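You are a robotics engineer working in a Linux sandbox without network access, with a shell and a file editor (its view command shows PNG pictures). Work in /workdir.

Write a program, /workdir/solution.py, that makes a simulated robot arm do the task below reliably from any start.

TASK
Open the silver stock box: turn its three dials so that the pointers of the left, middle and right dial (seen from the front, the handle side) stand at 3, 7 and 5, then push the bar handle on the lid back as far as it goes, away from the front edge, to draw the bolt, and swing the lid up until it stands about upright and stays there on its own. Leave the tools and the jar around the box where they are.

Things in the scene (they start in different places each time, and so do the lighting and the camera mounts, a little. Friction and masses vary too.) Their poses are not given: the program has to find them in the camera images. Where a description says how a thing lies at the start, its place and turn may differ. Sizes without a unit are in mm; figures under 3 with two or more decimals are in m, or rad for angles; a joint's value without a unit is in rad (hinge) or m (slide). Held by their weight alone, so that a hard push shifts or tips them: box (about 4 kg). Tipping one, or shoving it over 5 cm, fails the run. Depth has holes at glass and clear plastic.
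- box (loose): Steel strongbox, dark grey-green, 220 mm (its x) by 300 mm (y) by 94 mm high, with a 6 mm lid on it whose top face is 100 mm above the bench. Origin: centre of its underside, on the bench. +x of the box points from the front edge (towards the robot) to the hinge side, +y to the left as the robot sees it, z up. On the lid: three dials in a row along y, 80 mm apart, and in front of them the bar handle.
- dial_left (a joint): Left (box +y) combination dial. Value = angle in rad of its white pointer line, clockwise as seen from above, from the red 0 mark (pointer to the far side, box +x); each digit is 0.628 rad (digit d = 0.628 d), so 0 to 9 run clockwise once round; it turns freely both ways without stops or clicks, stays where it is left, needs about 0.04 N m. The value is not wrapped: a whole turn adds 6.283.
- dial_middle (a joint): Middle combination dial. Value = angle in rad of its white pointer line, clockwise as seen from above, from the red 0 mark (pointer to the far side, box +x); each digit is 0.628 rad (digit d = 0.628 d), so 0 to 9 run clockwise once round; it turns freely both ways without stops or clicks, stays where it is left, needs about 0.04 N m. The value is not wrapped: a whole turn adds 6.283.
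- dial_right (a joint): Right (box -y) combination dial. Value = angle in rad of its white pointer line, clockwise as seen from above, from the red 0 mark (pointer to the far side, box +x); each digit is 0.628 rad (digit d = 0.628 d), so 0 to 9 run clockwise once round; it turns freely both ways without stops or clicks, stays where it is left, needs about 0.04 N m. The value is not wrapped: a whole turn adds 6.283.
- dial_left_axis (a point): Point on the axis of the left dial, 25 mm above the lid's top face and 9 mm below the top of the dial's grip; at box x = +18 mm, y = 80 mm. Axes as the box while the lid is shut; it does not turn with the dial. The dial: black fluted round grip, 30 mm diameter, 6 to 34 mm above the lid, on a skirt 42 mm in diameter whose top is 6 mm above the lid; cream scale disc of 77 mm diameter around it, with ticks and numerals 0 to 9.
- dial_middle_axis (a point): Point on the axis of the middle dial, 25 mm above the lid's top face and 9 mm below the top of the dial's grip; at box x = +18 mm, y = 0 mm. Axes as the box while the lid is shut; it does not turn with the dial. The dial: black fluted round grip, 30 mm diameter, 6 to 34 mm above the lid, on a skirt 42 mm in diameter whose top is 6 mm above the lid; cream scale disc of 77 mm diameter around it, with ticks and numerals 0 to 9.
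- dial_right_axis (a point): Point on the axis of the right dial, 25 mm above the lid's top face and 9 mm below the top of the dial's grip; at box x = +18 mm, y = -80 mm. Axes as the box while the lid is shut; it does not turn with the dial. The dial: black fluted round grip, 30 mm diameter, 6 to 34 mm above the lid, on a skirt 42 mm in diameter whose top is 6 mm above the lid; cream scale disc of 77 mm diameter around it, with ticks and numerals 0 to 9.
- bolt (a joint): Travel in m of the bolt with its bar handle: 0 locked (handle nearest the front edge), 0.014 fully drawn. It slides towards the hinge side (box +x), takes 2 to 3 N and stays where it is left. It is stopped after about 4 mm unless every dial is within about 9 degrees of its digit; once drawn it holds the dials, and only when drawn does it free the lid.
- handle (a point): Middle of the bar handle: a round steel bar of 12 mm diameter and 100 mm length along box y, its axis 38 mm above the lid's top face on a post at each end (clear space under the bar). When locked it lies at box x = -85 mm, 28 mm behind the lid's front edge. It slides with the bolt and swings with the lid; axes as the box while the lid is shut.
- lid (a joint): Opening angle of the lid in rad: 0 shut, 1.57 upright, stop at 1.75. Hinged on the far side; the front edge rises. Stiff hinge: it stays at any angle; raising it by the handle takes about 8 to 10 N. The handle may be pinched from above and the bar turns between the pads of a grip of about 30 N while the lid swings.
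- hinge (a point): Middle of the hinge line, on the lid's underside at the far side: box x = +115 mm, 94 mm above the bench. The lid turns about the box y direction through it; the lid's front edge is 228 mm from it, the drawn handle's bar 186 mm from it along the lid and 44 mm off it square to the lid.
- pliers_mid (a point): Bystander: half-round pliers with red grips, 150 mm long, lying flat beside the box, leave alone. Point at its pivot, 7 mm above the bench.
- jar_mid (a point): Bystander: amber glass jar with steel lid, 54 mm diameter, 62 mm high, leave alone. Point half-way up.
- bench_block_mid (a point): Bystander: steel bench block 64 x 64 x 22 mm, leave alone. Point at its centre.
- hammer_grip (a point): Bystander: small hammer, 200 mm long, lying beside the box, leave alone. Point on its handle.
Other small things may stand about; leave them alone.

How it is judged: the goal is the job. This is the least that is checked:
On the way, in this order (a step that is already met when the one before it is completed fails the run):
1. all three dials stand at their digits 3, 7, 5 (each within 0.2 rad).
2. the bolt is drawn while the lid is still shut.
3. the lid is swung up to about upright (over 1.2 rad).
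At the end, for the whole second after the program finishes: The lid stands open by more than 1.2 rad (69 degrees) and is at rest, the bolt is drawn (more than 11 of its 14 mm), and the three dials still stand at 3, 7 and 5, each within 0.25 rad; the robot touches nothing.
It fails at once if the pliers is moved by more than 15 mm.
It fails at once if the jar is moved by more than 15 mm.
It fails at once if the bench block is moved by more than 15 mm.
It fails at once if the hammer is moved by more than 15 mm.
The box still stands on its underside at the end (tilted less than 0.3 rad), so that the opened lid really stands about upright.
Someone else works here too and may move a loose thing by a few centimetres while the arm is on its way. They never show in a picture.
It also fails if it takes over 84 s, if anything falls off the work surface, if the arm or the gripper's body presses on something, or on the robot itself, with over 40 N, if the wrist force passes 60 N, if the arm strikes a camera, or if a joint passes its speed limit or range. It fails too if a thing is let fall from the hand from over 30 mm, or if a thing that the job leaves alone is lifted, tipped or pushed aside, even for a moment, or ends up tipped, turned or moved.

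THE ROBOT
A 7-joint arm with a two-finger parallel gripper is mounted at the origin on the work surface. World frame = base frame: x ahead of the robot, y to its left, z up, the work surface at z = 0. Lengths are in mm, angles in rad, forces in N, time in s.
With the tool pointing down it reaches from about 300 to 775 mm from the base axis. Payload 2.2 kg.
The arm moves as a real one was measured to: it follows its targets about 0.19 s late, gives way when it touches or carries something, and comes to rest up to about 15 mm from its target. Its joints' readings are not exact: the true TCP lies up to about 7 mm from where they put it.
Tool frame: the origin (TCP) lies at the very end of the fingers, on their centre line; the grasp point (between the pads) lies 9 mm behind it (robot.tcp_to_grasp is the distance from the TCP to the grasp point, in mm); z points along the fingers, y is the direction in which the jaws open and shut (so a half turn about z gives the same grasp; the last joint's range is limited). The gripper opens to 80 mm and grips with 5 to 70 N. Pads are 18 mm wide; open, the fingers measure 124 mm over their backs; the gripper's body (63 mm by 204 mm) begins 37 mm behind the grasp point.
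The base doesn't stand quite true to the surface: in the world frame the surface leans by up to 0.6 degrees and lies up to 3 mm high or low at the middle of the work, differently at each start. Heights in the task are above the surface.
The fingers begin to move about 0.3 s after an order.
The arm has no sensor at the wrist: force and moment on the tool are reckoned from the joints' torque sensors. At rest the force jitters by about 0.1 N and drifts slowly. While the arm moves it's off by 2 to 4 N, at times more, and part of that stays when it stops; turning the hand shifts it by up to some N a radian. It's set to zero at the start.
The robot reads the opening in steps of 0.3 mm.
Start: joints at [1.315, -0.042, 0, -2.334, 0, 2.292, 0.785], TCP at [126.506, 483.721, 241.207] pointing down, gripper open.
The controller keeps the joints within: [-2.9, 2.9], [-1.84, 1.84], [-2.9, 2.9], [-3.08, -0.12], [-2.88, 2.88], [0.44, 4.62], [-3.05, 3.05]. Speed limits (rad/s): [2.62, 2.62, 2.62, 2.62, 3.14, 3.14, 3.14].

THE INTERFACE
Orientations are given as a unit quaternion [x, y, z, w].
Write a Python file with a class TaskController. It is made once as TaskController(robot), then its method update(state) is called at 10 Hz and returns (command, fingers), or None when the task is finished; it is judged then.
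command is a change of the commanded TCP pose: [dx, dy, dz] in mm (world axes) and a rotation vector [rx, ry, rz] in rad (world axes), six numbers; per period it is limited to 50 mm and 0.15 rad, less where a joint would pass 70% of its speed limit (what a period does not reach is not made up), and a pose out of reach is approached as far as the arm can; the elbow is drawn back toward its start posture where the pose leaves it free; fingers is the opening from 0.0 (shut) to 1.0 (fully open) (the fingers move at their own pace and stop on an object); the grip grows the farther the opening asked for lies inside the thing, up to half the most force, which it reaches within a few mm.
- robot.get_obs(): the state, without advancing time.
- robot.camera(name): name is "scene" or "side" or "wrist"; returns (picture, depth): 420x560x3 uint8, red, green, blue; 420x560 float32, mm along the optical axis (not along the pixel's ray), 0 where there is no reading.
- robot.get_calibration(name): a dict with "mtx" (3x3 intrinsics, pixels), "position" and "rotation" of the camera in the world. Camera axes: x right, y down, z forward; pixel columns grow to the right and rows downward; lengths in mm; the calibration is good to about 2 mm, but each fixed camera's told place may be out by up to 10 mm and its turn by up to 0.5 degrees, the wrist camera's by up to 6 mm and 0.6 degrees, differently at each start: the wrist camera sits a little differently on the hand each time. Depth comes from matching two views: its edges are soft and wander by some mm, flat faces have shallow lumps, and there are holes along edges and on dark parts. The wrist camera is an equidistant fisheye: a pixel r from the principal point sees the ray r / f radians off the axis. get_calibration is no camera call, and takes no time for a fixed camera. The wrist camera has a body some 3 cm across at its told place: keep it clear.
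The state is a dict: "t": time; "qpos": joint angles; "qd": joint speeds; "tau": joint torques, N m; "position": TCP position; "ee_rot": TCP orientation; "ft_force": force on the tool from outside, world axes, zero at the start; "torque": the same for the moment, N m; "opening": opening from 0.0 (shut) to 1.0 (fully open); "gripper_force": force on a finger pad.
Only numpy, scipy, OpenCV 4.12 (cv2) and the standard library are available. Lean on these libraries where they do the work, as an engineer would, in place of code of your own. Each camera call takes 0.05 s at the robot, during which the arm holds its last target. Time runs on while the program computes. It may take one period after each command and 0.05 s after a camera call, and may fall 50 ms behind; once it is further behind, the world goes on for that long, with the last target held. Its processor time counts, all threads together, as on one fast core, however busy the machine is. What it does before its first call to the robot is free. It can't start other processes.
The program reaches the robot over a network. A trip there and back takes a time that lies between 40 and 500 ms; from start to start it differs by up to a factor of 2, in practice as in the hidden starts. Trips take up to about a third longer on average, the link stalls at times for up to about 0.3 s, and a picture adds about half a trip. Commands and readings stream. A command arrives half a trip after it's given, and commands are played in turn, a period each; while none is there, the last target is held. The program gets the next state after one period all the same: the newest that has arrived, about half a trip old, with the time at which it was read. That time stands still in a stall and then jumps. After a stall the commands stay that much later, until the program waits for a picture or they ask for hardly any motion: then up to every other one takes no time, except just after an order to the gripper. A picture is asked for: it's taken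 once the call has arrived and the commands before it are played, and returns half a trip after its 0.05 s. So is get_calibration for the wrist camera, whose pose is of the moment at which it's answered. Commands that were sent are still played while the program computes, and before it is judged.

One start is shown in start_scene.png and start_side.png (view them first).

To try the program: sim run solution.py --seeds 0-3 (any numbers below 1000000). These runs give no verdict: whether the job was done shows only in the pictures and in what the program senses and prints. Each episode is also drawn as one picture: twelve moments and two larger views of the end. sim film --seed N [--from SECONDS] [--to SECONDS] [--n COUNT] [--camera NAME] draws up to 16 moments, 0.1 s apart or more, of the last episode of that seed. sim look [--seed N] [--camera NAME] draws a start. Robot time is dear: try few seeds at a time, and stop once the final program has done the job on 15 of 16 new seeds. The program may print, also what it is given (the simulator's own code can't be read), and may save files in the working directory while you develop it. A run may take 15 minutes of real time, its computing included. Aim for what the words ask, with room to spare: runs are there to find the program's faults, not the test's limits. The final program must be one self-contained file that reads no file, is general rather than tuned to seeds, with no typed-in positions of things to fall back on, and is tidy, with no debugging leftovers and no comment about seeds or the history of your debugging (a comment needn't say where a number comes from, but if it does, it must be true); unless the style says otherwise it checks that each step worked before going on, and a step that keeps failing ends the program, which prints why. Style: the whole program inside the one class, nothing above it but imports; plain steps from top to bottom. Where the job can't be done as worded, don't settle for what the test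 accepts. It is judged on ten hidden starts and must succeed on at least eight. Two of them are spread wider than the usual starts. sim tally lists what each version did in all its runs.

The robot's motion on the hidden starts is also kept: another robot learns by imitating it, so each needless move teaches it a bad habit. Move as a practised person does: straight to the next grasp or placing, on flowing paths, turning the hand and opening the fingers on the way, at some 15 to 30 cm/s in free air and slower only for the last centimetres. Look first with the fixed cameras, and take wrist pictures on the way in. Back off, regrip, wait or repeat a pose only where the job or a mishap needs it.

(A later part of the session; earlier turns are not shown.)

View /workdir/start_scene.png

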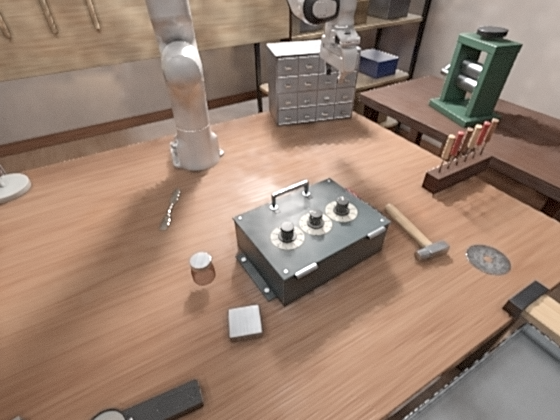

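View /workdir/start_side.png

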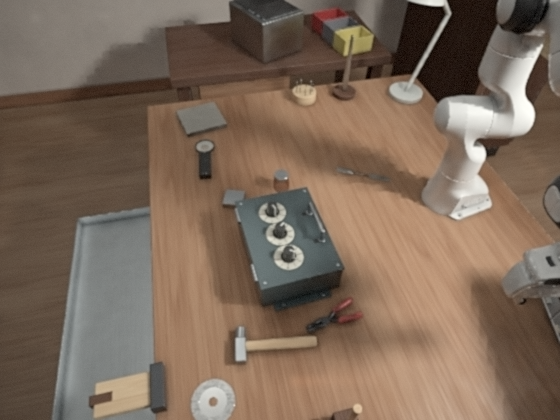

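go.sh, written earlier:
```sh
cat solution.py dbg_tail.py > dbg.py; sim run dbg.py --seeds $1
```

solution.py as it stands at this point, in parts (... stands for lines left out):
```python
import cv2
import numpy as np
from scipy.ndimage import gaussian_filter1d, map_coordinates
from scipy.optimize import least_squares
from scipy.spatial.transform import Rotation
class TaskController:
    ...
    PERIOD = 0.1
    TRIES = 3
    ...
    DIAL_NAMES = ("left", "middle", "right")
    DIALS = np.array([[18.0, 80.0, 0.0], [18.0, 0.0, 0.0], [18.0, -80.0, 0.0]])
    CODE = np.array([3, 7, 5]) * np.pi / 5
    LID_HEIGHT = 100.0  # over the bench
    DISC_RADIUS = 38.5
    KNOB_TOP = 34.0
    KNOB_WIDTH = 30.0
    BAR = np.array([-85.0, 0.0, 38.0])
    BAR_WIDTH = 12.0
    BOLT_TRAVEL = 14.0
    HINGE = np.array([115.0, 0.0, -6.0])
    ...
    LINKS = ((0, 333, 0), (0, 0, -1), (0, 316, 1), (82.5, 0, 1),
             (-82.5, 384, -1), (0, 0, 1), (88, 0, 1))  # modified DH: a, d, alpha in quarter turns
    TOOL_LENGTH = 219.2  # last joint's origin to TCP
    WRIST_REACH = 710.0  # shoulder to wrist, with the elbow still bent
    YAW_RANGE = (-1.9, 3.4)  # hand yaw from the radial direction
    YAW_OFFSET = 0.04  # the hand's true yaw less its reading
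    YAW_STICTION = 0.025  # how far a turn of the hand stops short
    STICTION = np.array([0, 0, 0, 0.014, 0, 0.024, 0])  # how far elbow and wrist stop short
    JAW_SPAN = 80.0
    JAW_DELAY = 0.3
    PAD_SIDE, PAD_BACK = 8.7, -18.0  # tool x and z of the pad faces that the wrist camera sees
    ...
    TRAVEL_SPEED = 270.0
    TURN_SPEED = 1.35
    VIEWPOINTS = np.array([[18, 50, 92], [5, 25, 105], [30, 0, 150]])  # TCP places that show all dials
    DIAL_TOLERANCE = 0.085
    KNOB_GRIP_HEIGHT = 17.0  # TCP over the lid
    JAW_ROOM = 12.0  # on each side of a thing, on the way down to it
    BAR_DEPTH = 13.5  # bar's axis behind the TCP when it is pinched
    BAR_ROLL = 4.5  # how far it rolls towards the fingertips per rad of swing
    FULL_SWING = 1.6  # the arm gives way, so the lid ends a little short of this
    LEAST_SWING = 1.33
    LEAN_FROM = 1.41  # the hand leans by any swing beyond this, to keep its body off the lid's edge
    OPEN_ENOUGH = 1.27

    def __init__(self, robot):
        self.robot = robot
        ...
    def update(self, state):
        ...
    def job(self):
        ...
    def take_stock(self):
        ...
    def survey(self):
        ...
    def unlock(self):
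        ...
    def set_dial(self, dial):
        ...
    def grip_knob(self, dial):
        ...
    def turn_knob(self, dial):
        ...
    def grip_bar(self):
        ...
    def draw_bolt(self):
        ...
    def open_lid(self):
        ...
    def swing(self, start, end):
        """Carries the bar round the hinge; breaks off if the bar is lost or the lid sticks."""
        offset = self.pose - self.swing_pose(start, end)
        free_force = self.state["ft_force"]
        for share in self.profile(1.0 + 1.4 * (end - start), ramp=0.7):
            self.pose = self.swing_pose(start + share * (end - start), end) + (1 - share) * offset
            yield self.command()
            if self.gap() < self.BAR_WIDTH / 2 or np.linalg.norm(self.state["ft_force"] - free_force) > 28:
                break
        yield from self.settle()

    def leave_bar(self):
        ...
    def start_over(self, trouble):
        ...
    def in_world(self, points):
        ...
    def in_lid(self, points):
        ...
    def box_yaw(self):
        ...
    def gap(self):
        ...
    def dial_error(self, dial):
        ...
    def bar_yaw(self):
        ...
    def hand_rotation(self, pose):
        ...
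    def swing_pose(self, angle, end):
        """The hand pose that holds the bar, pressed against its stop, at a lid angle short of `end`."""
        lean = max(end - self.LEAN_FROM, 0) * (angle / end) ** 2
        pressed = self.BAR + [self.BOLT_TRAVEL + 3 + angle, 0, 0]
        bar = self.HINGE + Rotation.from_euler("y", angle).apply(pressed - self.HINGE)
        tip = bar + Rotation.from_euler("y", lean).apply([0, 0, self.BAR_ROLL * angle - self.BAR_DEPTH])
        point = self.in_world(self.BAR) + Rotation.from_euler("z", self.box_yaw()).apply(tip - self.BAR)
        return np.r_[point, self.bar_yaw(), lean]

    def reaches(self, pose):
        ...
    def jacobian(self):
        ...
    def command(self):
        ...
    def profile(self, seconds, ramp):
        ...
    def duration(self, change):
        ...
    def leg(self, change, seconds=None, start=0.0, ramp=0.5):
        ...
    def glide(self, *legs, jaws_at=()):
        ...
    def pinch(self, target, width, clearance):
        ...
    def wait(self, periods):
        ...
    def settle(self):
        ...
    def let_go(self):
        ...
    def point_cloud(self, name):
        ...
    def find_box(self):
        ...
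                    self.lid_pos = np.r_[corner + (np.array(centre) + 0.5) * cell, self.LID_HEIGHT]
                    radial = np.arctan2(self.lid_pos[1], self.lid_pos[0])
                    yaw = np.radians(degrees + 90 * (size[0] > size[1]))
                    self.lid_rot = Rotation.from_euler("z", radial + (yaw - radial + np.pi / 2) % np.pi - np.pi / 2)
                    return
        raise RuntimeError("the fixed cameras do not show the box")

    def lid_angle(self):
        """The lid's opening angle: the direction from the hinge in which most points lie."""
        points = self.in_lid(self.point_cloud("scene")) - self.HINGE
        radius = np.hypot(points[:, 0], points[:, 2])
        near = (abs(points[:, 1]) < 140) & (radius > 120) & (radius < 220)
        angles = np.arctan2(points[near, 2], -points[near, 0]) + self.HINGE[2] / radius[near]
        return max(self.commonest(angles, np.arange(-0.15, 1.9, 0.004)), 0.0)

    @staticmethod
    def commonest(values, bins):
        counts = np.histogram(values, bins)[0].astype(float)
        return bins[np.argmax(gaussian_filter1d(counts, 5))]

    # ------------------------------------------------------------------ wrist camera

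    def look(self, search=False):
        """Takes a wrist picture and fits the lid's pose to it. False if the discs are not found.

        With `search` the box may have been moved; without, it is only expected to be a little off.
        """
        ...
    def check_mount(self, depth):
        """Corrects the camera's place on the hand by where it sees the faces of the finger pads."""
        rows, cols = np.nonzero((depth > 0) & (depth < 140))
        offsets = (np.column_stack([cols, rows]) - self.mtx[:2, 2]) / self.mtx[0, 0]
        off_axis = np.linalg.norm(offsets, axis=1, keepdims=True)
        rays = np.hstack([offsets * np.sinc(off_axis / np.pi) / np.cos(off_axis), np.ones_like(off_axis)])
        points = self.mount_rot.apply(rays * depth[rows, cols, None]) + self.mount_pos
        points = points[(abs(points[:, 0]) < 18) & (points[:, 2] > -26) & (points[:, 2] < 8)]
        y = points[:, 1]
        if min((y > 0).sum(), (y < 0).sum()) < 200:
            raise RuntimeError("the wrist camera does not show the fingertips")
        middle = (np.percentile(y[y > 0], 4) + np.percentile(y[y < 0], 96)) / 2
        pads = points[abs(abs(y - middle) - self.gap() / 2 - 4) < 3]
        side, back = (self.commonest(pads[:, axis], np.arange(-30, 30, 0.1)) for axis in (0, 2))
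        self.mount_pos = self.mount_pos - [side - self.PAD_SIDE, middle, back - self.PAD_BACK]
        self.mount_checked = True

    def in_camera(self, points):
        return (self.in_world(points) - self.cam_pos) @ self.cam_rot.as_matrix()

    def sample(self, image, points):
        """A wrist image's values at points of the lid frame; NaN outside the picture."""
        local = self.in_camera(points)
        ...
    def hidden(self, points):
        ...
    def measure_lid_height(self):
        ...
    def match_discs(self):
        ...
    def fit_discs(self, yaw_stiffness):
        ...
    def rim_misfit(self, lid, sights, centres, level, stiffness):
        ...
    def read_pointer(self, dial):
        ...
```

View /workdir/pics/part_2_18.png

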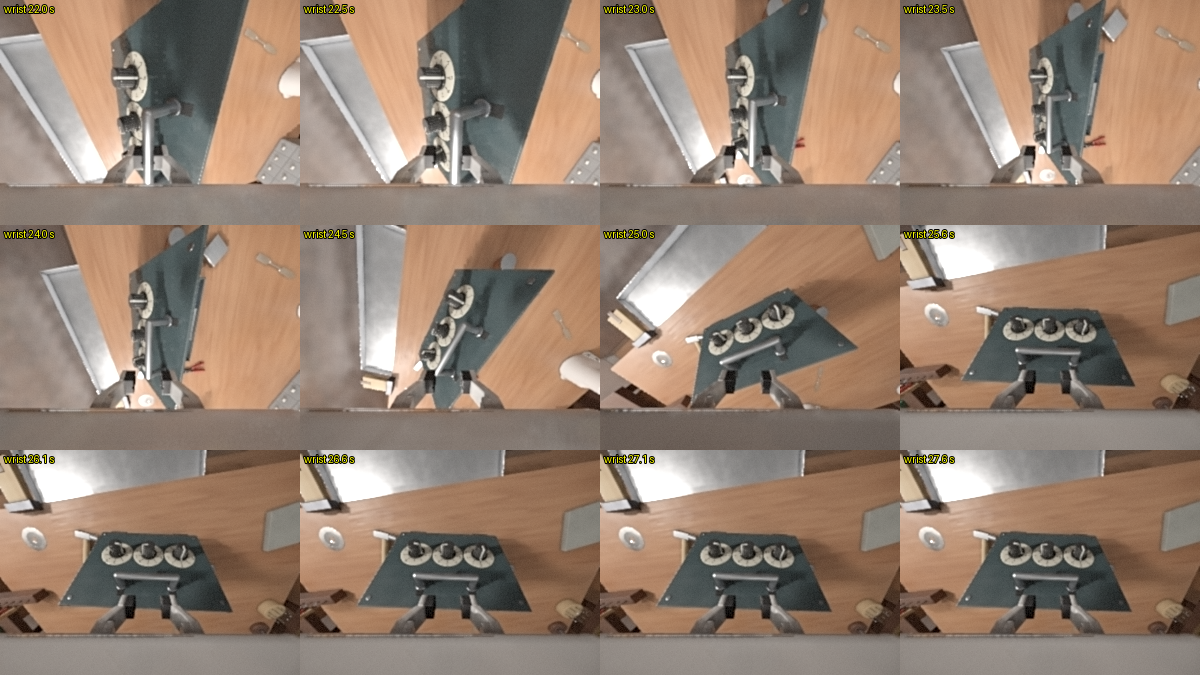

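```bash
cd /workdir; python3 -c "
import cv2,numpy as np
im=cv2.imread('pics/part_1_18.png')
t=[cv2.resize(im[r*225+60:r*225+180,c*300+80:c*300+190],None,fx=4,fy=4,interpolation=cv2.INTER_CUBIC) for r in range(3) for c in range(4)]
for a in t:
    for x in range(0,440,40): cv2.line(a,(x,330),(x,380),(0,255,255))
cv2.imwrite('b.png',np.vstack([np.hstack(t[i:i+4]) for i in(0,4,8)]))"
```

View /workdir/b.png

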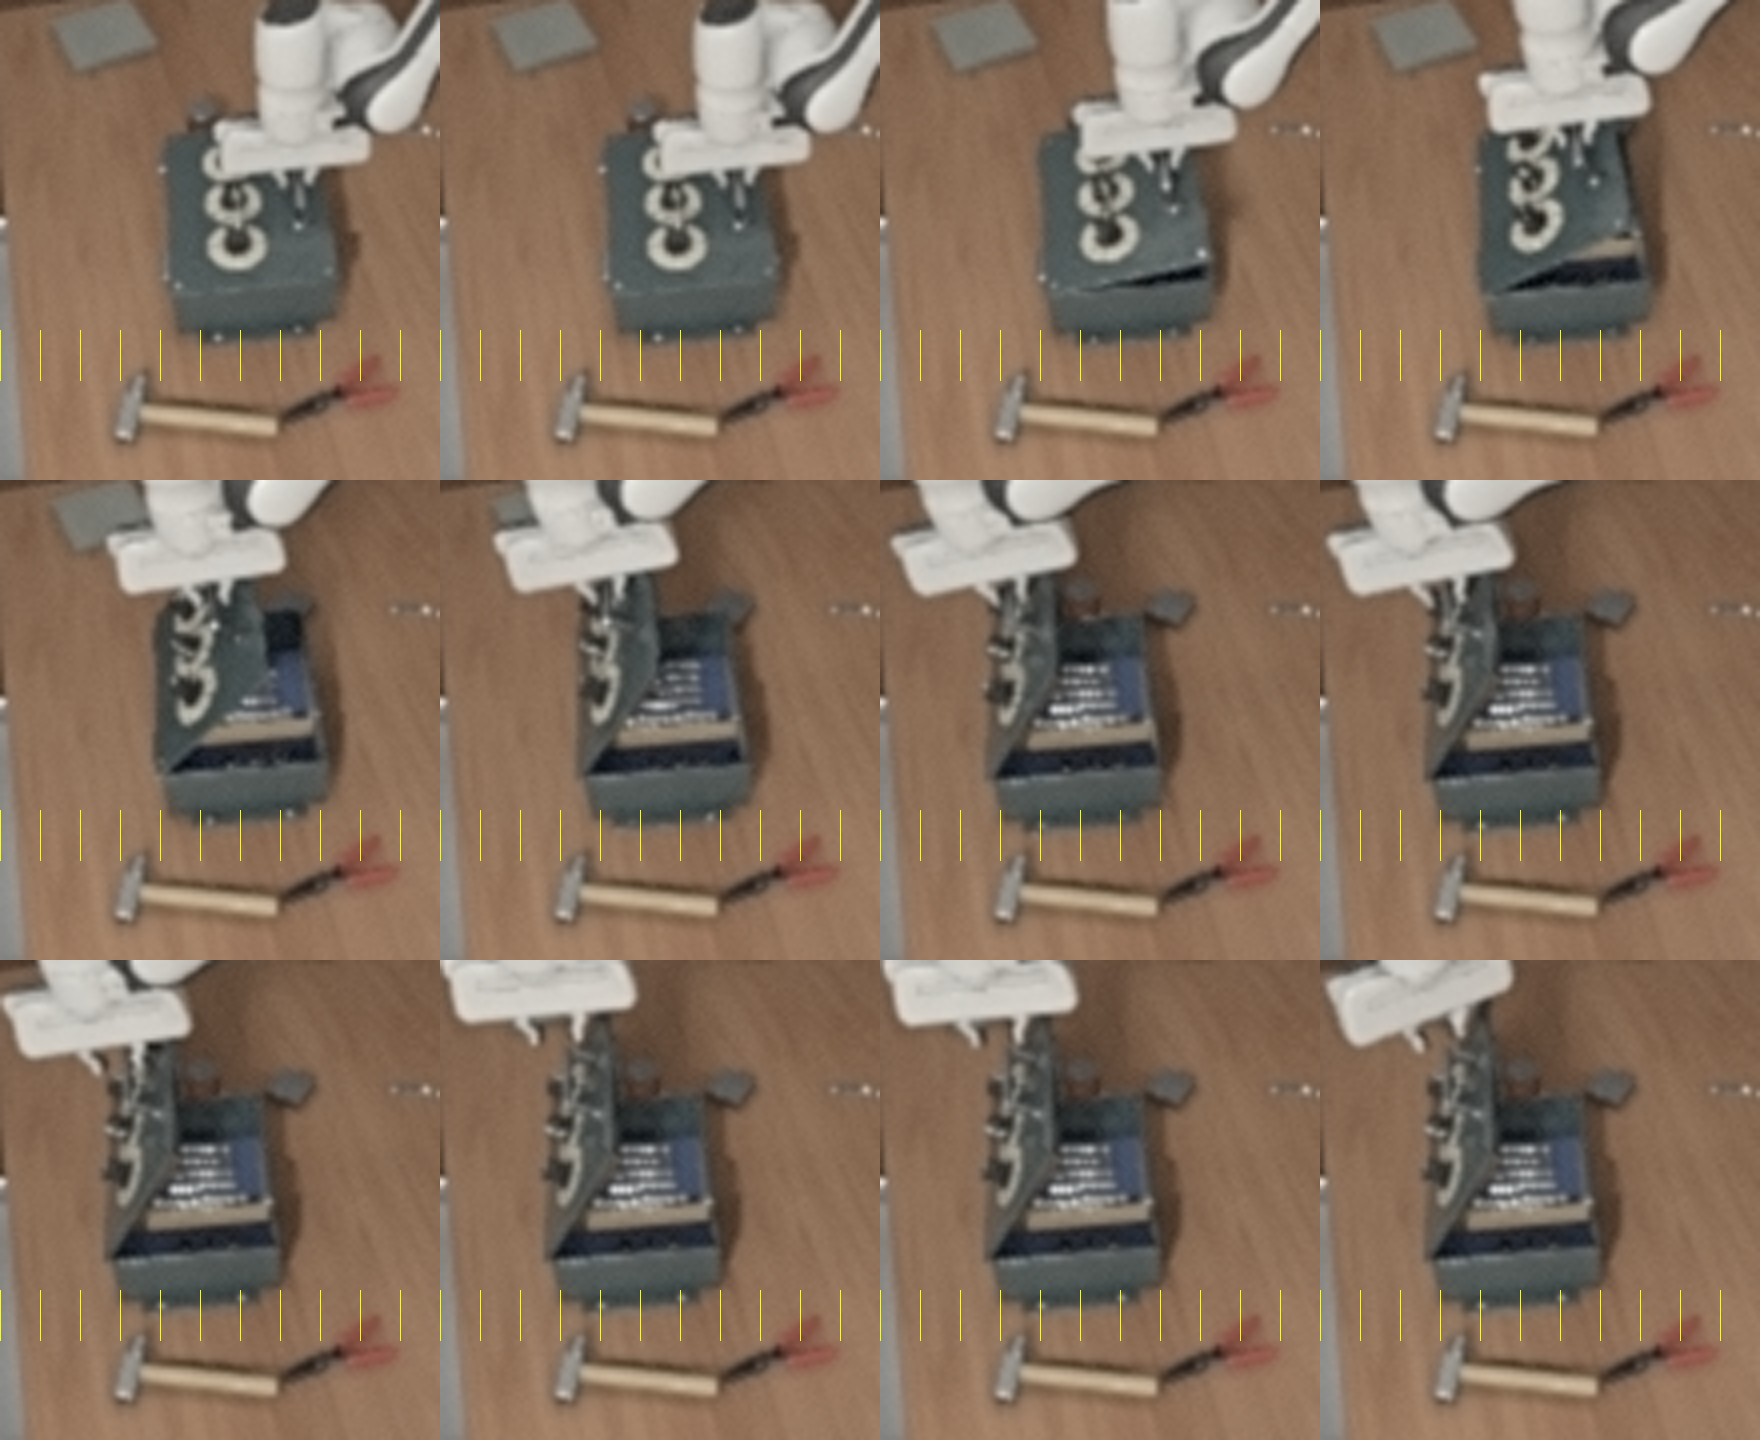

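```bash
cd /workdir; cat >> dbg_tail.py <<'E'
    def rear(s):
        P=s.in_lid(s.point_cloud('scene')); P=P[(P[:,2]>-80)&(P[:,2]<-25)&(P[:,0]>70)&(P[:,0]<220)]
        return np.array([np.median(P[abs(P[:,1]-y)<30,0]) for y in(-90,90)])
    def open_lid(s):
        r0=s.rear(); s.t0=len(s.log)
        yield from Base.open_lid(s)
        print('SLIDE',s.rear()-r0)
        P=s.in_lid(s.point_cloud('scene'))-s.HINGE; P=P[(abs(P[:,1])<140)&(P[:,2]>20)&(P[:,2]<200)&(abs(P[:,0])<200)]
        print('TRUE LID %.1f'%np.degrees(max((gaussian_filter1d(1.*np.histogram(P[:,0]*np.sin(a)+P[:,2]*np.cos(a),np.arange(-60,120))[0],1.5).max(),a) for a in np.arange(.8,1.8,.005))[1]))
        F=np.array([s.lid_rot.inv().apply(l[0]['ft_force']-s.state['ft_force']) for l in s.log[s.t0:]])
        print('Fx',F[::2,0]);print('Fz',F[::2,2])
E
cat > fd.py <<'E'

B2=TaskController
class TaskController(B2):
    def swing_pose(s,angle,end):
        p=B2.swing_pose(s,angle,end)
        T=.75
        alpha=1.46*np.sin(angle/T*np.pi/2) if angle<T else 1.46-.14*(angle-T)/(end-T)
        lean=angle-alpha
        pressed = s.BAR + [s.BOLT_TRAVEL + 1+ 2*angle, 0, 0]
        bar = s.HINGE + Rotation.from_euler("y", angle).apply(pressed - s.HINGE)
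        tip = bar + Rotation.from_euler("y", lean).apply([0, 0, 5 * alpha - s.BAR_DEPTH])
        point = s.in_world(s.BAR) + Rotation.from_euler("z", s.box_yaw()).apply(tip - s.BAR)
        return np.r_[point, s.bar_yaw(), lean]
    def profile(s,sec,ramp): return B2.profile(s,sec+(1.0 if ramp==.7 else 0),ramp)
E
cat > fe.py <<'E'

B2=TaskController
class TaskController(B2):
    def swing(s,a,b):
        for i,c in enumerate(B2.swing(s,a,b)):
            if i==15: s.jaws=11.3
            yield c
        print('grip',s.state['gripper_force'],s.gap())
E
for v in d e; do cat solution.py dbg_tail.py f$v.py > t$v.py; sim run t$v.py --seeds 18 | grep -v -E 'close True|look'; cp logs/597_-13.pkl logs/$v.pkl; done
```

```text
seed 18: ran (26.27 s, 0.06 s of it while the program computed)
  peaks (forces smoothed over 0.04 s; joint_speed as a share of its limit): {'wrist_N': 11.66, 'joint_speed': 0.65}
  printed:
    box [597.3 -13.3 100. ] -9.5
    The lid stands at 81 degrees.
    SLIDE [37.2 39.6]
    TRUE LID 70.2
    Fx [-1.1 -1.7 -1.9 -6.  -3.9 -3.8 -3.   1.8  0.6 -1.6 -6.7 -5.3 -4.5 -1.4 -0.9 -2.9 -2.3 -4.6 -3.  -3.7 -4.5 -4.9 -5.6 -5.4 -5.1  0.1  0.2  2.1  1.6  0.9]
    Fz [ -2.8  -2.2  -1.9  -3.7  -9.5  -9.7 -10.4 -11.9  -9.8  -8.8  -5.4  -6.1  -9.5 -10.1  -8.9  -8.1  -4.5  -5.   -4.2  -2.   -1.6   1.8   2.8   2.5   4.4  -1.5  -2.1  -2.6  -1.5  -0.5]
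    log 597_-13
seed 18 drawn, picture: /workdir/pics/film_30_18.png
1 run
seed 18: ran (25.37 s, 0.06 s of it while the program computed)
  peaks (forces smoothed over 0.04 s; joint_speed as a share of its limit): {'wrist_N': 10.9, 'joint_speed': 0.51}
  printed:
    box [597.3 -13.3 100. ] -9.5
    grip 10.298262387514114 11.488198757763975
    The lid stands at 86 degrees.
    SLIDE [8.3 9.9]
    TRUE LID 83.4
    Fx [-0.9 -1.4 -0.8 -0.9 -5.2 -4.2 -6.1 -3.8 -1.6 -3.1 -6.2 -5.  -6.5 -6.2 -4.6 -5.  -2.9 -3.7 -3.  -3.1  1.   1.1  1.   1.6  0.9]
    Fz [ -2.1  -1.6  -3.6  -7.7  -7.7  -9.4  -9.8 -10.4 -10.   -9.6  -7.   -5.2  -5.7  -2.8  -1.2  -0.    3.8   1.9   1.6   3.   -1.   -2.2  -2.   -2.3  -0.8]
    log 597_-13
seed 18 drawn, picture: /workdir/pics/film_31_18.png
1 run
```

```bash
cd /workdir; python3 - <<'E'
s=open('solution.py').read()
def rep(a,b):
    global s
    assert s.count(a)==1,a
    s=s.replace(a,b)
rep("[self.BOLT_TRAVEL + 3 + angle, 0, 0]","[self.BOLT_TRAVEL + 4 * (angle / end) ** 4, 0, 0]")
rep('''"""The hand pose that holds the bar, pressed against its stop, at a lid angle short of `end`."""''','''"""The hand pose that holds the bar at a lid angle, pressing the bolt home towards `end`."""''')
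rep('''        """Carries the bar round the hinge; breaks off if the bar is lost or the lid sticks."""
''','''        """Carries the bar round the hinge; breaks off if the bar is lost or the lid sticks.

        A firm grip would brake the bar as it turns between the pads, and the extra push can shove
        the box along the bench. So the grip is light, and lighter still once there is little to lift.
        """
''')
rep('''            self.pose = self.swing_pose(start + share * (end - start), end) + (1 - share) * offset
''','''            angle = start + share * (end - start)
            self.pose = self.swing_pose(angle, end) + offset
            offset = 0.7 * offset
            self.jaws = self.BAR_WIDTH - (self.LIFTING_SQUEEZE if angle < 0.7 else self.PUSHING_SQUEEZE)
''')
rep("    FULL_SWING =","    LIFTING_SQUEEZE, PUSHING_SQUEEZE = 0.9, 0.45  # how far inside the bar the jaws are sent\n    FULL_SWING =")
a=s.index("    def lid_angle(self)");b=s.index("    # ------------------------------------------------------------------ wrist camera")
s=s[:a]+'''    def lid_angle(self):
        """The lid's opening angle: that of the plane near the hinge line which holds most points."""
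        points = self.in_lid(self.point_cloud("scene")) - self.HINGE
        radius = np.hypot(points[:, 0], points[:, 2])
        points = points[(abs(points[:, 1]) < 140) & (points[:, 2] > -20) & (radius < 220)][::3]
        angles = np.arange(0, 1.8, 0.01)
        support = []
        for angle in angles:
            counts = np.histogram(points @ [np.sin(angle), 0, np.cos(angle)], np.arange(-30, 70))[0]
            support.append(gaussian_filter1d(counts.astype(float), 1.5).max())
        return angles[np.argmax(support)]

'''+s[b:]
rep("self.commonest(pads[:, axis], np.arange(-30, 30, 0.1)) for axis in (0, 2))","self.commonest(pads[:, axis]) for axis in (0, 2))")
rep('''    def in_camera(self''','''    @staticmethod
    def commonest(values):
        counts, edges = np.histogram(values, np.arange(-30, 30, 0.1))
        return edges[np.argmax(gaussian_filter1d(counts.astype(float), 5))]

    def in_camera(self''')
open('solution.py','w').write(s)
s=open('dbg_tail.py').read()
s+="        print('grip',np.array([l[0]['gripper_force'] for l in s.log[s.t0::2]]));print('gap',np.array([l[0]['opening']*80 for l in s.log[s.t0::2]]))\n"
open('dbg_tail.py','w').write(s)
E
sh go.sh 18,6,16,11 | grep -v -E 'close True|look|drawn'
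```

```text
seed 18: ran (25.37 s, 0.06 s of it while the program computed)
  peaks (forces smoothed over 0.04 s; joint_speed as a share of its limit): {'wrist_N': 10.49, 'joint_speed': 0.51}
  printed:
    box [597.3 -13.3 100. ] -9.5
    The lid stands at 85 degrees.
    SLIDE [2.3 3.3]
    TRUE LID 85.4
    Fx [-0.9 -1.4  1.1  3.2 -2.7 -5.1 -6.1 -3.6 -1.1 -2.9 -4.3 -4.6 -6.1 -5.8 -4.2 -4.6 -2.4 -3.2 -2.5 -2.6  1.1  1.1  0.9  1.6  0.9]
    Fz [-2.1 -1.6 -1.5 -8.9 -8.3 -8.3 -8.6 -9.3 -9.2 -7.9 -6.6 -5.2 -6.  -3.3 -1.6 -0.5  3.3  1.5  1.1  2.2 -1.1 -2.2 -2.1 -2.4 -0.8]
    grip [35.  35.  35.  14.4 14.3 14.4 14.3 14.3 14.3  8.8  5.7  5.8  5.9  5.8  5.8  5.8  5.7  5.7  5.7  5.7  0.   0.   0.   0.   0. ]
    gap [10.9 10.9 10.9 11.5 11.5 11.5 11.5 11.5 11.5 11.5 11.8 11.8 11.8 11.8 11.8 11.8 11.8 11.8 11.8 11.8 20.1 27.9 27.9 27.9 27.9]
    log 597_-13
seed 6: ran (26.83 s, 0.07 s of it while the program computed)
  peaks (forces smoothed over 0.04 s; joint_speed as a share of its limit): {'wrist_N': 10.25, 'joint_speed': 0.4}
  printed:
    box [580.1 163.4 100. ] 25.5
    The lid stands at 85 degrees.
    SLIDE [ 2.6 15.6]
    TRUE LID 85.4
    Fx [-1.9 -2.2 -1.   0.3  1.  -4.8 -7.7 -5.  -4.3 -2.2 -3.7 -5.8 -6.  -7.  -5.7 -6.4 -5.4 -5.7 -5.3 -5.5 -5.4 -0.9 -0.9 -1.5 -0.  -0.4]
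    Fz [ -2.3  -2.3  -1.8  -1.3  -9.7  -9.8 -10.4  -9.  -10.1  -9.7 -10.   -8.4  -6.   -6.3  -6.5  -2.7  -0.2   1.3   0.9   0.6   1.4  -0.2  -1.1  -2.1  -2.3  -0. ]
    grip [35.  35.  35.  14.4 14.3 14.3 14.3 14.2 14.2 14.2  5.9  5.7  6.   6.   6.   6.1  6.1  6.2  6.2  6.1  6.1  0.   0.   0.   0.   0. ]
    gap [10.9 10.9 10.9 11.5 11.5 11.5 11.5 11.5 11.5 11.5 11.8 11.8 11.8 11.8 11.8 11.8 11.8 11.8 11.8 11.8 11.8 16.4 27.6 27.9 27.9 27.9]
    log 580_163
seed 16: ran (26.06 s)
  peaks (forces smoothed over 0.04 s; joint_speed as a share of its limit): {'wrist_N': 10.44, 'joint_speed': 0.39}
  printed:
    box [ 585.4 -127.5  100. ] -3.4
    The lid stands at 88 degrees.
    SLIDE [-0.4 -0.2]
    TRUE LID 88.2
    Fx [-2.4 -3.7 -1.5  1.2 -3.5 -7.4 -6.8 -4.3 -4.6 -5.5 -5.8 -6.4 -6.4 -6.5 -7.9 -6.7 -4.9 -5.2 -4.8 -4.9 -0.6  1.4  2.1  0.6  0.1]
    Fz [ -3.1  -3.   -2.3 -10.4 -10.3  -9.   -7.3 -10.2 -10.   -8.2  -7.   -7.   -6.2  -4.9  -3.2  -1.   -1.9  -1.6  -2.2  -1.2  -2.5  -3.1  -3.   -2.5  -1.6]
    grip [35.  35.  35.  14.6 14.3 14.3 14.3 14.2 14.2 11.5  5.4  5.6  5.8  6.   6.1  6.1  6.2  6.1  6.1  6.1  0.   0.   0.   0.   0. ]
    gap [10.9 10.9 10.9 11.5 11.5 11.5 11.5 11.5 11.5 11.5 11.8 11.8 11.8 11.8 11.8 11.8 11.8 11.8 11.8 11.8 19.2 27.9 27.9 27.9 27.9]
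    log 585_-127
seed 11: ran (25.62 s, 0.05 s of it while the program computed)
  peaks (forces smoothed over 0.04 s; joint_speed as a share of its limit): {'wrist_N': 10.96, 'joint_speed': 0.41}
  printed:
    box [516.9  63.1 100. ] -32.4
    The lid stands at 91 degrees.
    SLIDE [1.1 1.4]
    TRUE LID 90.5
    Fx [-1.8 -2.5 -0.9 -0.5 -5.1 -6.9 -6.8 -7.6 -6.8 -5.9 -7.  -6.6 -7.7 -4.9 -5.8 -6.  -5.1 -2.2 -2.6 -2.2 -0.4  2.4  2.   1.  -0.4  0.7]
    Fz [-4.  -2.3 -3.3 -9.1 -8.2 -7.5 -6.2 -6.2 -7.6 -6.6 -5.7 -4.6 -3.  -2.4 -1.   0.7  2.4  3.1  2.2  2.4  2.5 -0.1 -0.  -1.9 -0.5  1. ]
    grip [34.9 34.9 34.9 14.5 14.3 14.3 14.2 14.2 14.2 14.2  5.4  5.4  5.4  5.4  5.4  5.4  5.4  5.4  5.4  5.4  5.3  0.   0.   0.   0.   0. ]
    gap [10.9 10.9 10.9 11.5 11.5 11.5 11.5 11.5 11.5 11.5 11.8 11.8 11.8 11.8 11.8 11.8 11.8 11.8 11.8 11.8 11.8 25.6 27.9 27.9 27.9 27.9]
    log 516_63
4 run
```

```bash
cd /workdir; python3 - <<'E'
s=open('solution.py').read()
def rep(a,b):
    global s
    assert s.count(a)==1,a
    s=s.replace(a,b)
rep("4 * (angle / end) ** 4","7 * (angle / end) ** 6")
rep('''            self.pose = self.swing_pose(angle, end) + offset
            offset = 0.7 * offset
''','''            sag = self.LIFTING_SAG * max(1 - angle, 0)
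            blend += 0.3 * (1 - blend)
            self.pose = self.swing_pose(angle, end) + (1 - blend) * offset + [0, 0, blend * sag, 0, 0]
''')
rep("        offset = self.pose - self.swing_pose(start, end)\n","        offset, blend = self.pose - self.swing_pose(start, end), 0.0\n")
rep("    FULL_SWING =","    LIFTING_SAG = 8.0  # how far the arm gives way under the lid's first, upward stretch\n    FULL_SWING =")
open('solution.py','w').write(s)
E
rm bolt_*; cat solution.py dbg_tail.py fc.py > tc.py; sim run tc.py --seeds 6,18,16 | grep -v -E 'close True|drawn|look|gap|grip'; python3 -c "
import cv2,glob,numpy as np
cv2.imwrite('b.png',np.vstack([cv2.imread(f) for f in sorted(glob.glob('bolt_*'))]))"
```

View /workdir/b.png

```text
seed 6: ran (29.74 s, 0.17 s of it while the program computed)
  peaks (forces smoothed over 0.04 s; joint_speed as a share of its limit): {'wrist_N': 9.89, 'joint_speed': 0.4}
  printed:
    box [580.1 163.4 100. ] 25.5
    The lid stands at 85 degrees.
    SLIDE [ 0.6 14. ]
    TRUE LID 85.7
    Fx [-1.9 -0.6  1.   2.1 -0.3 -3.  -5.9 -4.6 -3.5 -2.1 -3.6 -5.9 -6.1 -7.1 -5.8 -6.4 -5.4 -5.5 -5.1 -5.3 -5.2 -1.  -1.  -1.5 -0.3 -0.4]
    Fz [ -2.3  -2.2  -1.4  -3.2  -9.3 -10.8 -10.8  -9.1 -10.6 -10.  -10.   -8.1  -5.7  -6.   -5.9  -2.    1.1   2.6   2.2   1.8   2.5  -0.3  -1.1  -2.1  -2.4  -0. ]
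    True True [ 0.1 -0.3 25.1] [ 3.8 -3.9  4.6]
    log 580_163
seed 18: ran (28.27 s, 0.15 s of it while the program computed)
  peaks (forces smoothed over 0.04 s; joint_speed as a share of its limit): {'wrist_N': 9.97, 'joint_speed': 0.51}
  printed:
    box [597.3 -13.3 100. ] -9.5
    The lid stands at 87 degrees.
    SLIDE [-0.1  0.5]
    TRUE LID 86.8
    Fx [-1.  -0.4  3.   3.  -1.  -3.5 -5.8 -2.4 -1.1 -3.  -4.5 -4.9 -6.3 -5.9 -4.3 -4.6 -2.2 -3.  -2.3 -2.4  1.1  1.2  0.9  1.6  0.9]
    Fz [-2.1 -1.7 -1.9 -8.8 -9.3 -8.7 -8.6 -9.9 -9.2 -7.7 -6.2 -4.8 -5.6 -2.8 -0.9  0.7  4.6  2.7  2.5  3.2 -1.  -1.9 -2.1 -2.4 -0.8]
    True True [ -0.2  -2.1 -10. ] [ 2.3  4.7 -2.1]
    log 597_-13
seed 16: ran (29.1 s, 0.17 s of it while the program computed)
  peaks (forces smoothed over 0.04 s; joint_speed as a share of its limit): {'wrist_N': 9.92, 'joint_speed': 0.39}
  printed:
    box [ 585.4 -127.5  100. ] -3.4
    The lid stands at 88 degrees.
    SLIDE [-0.5  0. ]
    TRUE LID 88.2
    Fx [-3.1 -3.4 -0.   0.9 -2.1 -5.5 -5.  -2.9 -3.7 -6.3 -5.5 -5.7 -6.2 -7.4 -7.1 -5.1 -5.4 -5.  -5.  -5.  -0.2  0.7  1.2  0.2 -0.2]
    Fz [ -3.1  -2.3  -2.7  -9.8 -10.4  -9.4  -9.1 -10.   -9.1  -8.2  -7.2  -6.   -5.4  -4.3  -1.8  -1.2  -0.5   0.9  -0.3   1.1  -2.1  -2.   -1.5  -2.6  -0.5]
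    True True [-0.4 -1.5 -4.7] [2.8 0.1 0.3]
    log 585_-127
3 run
```

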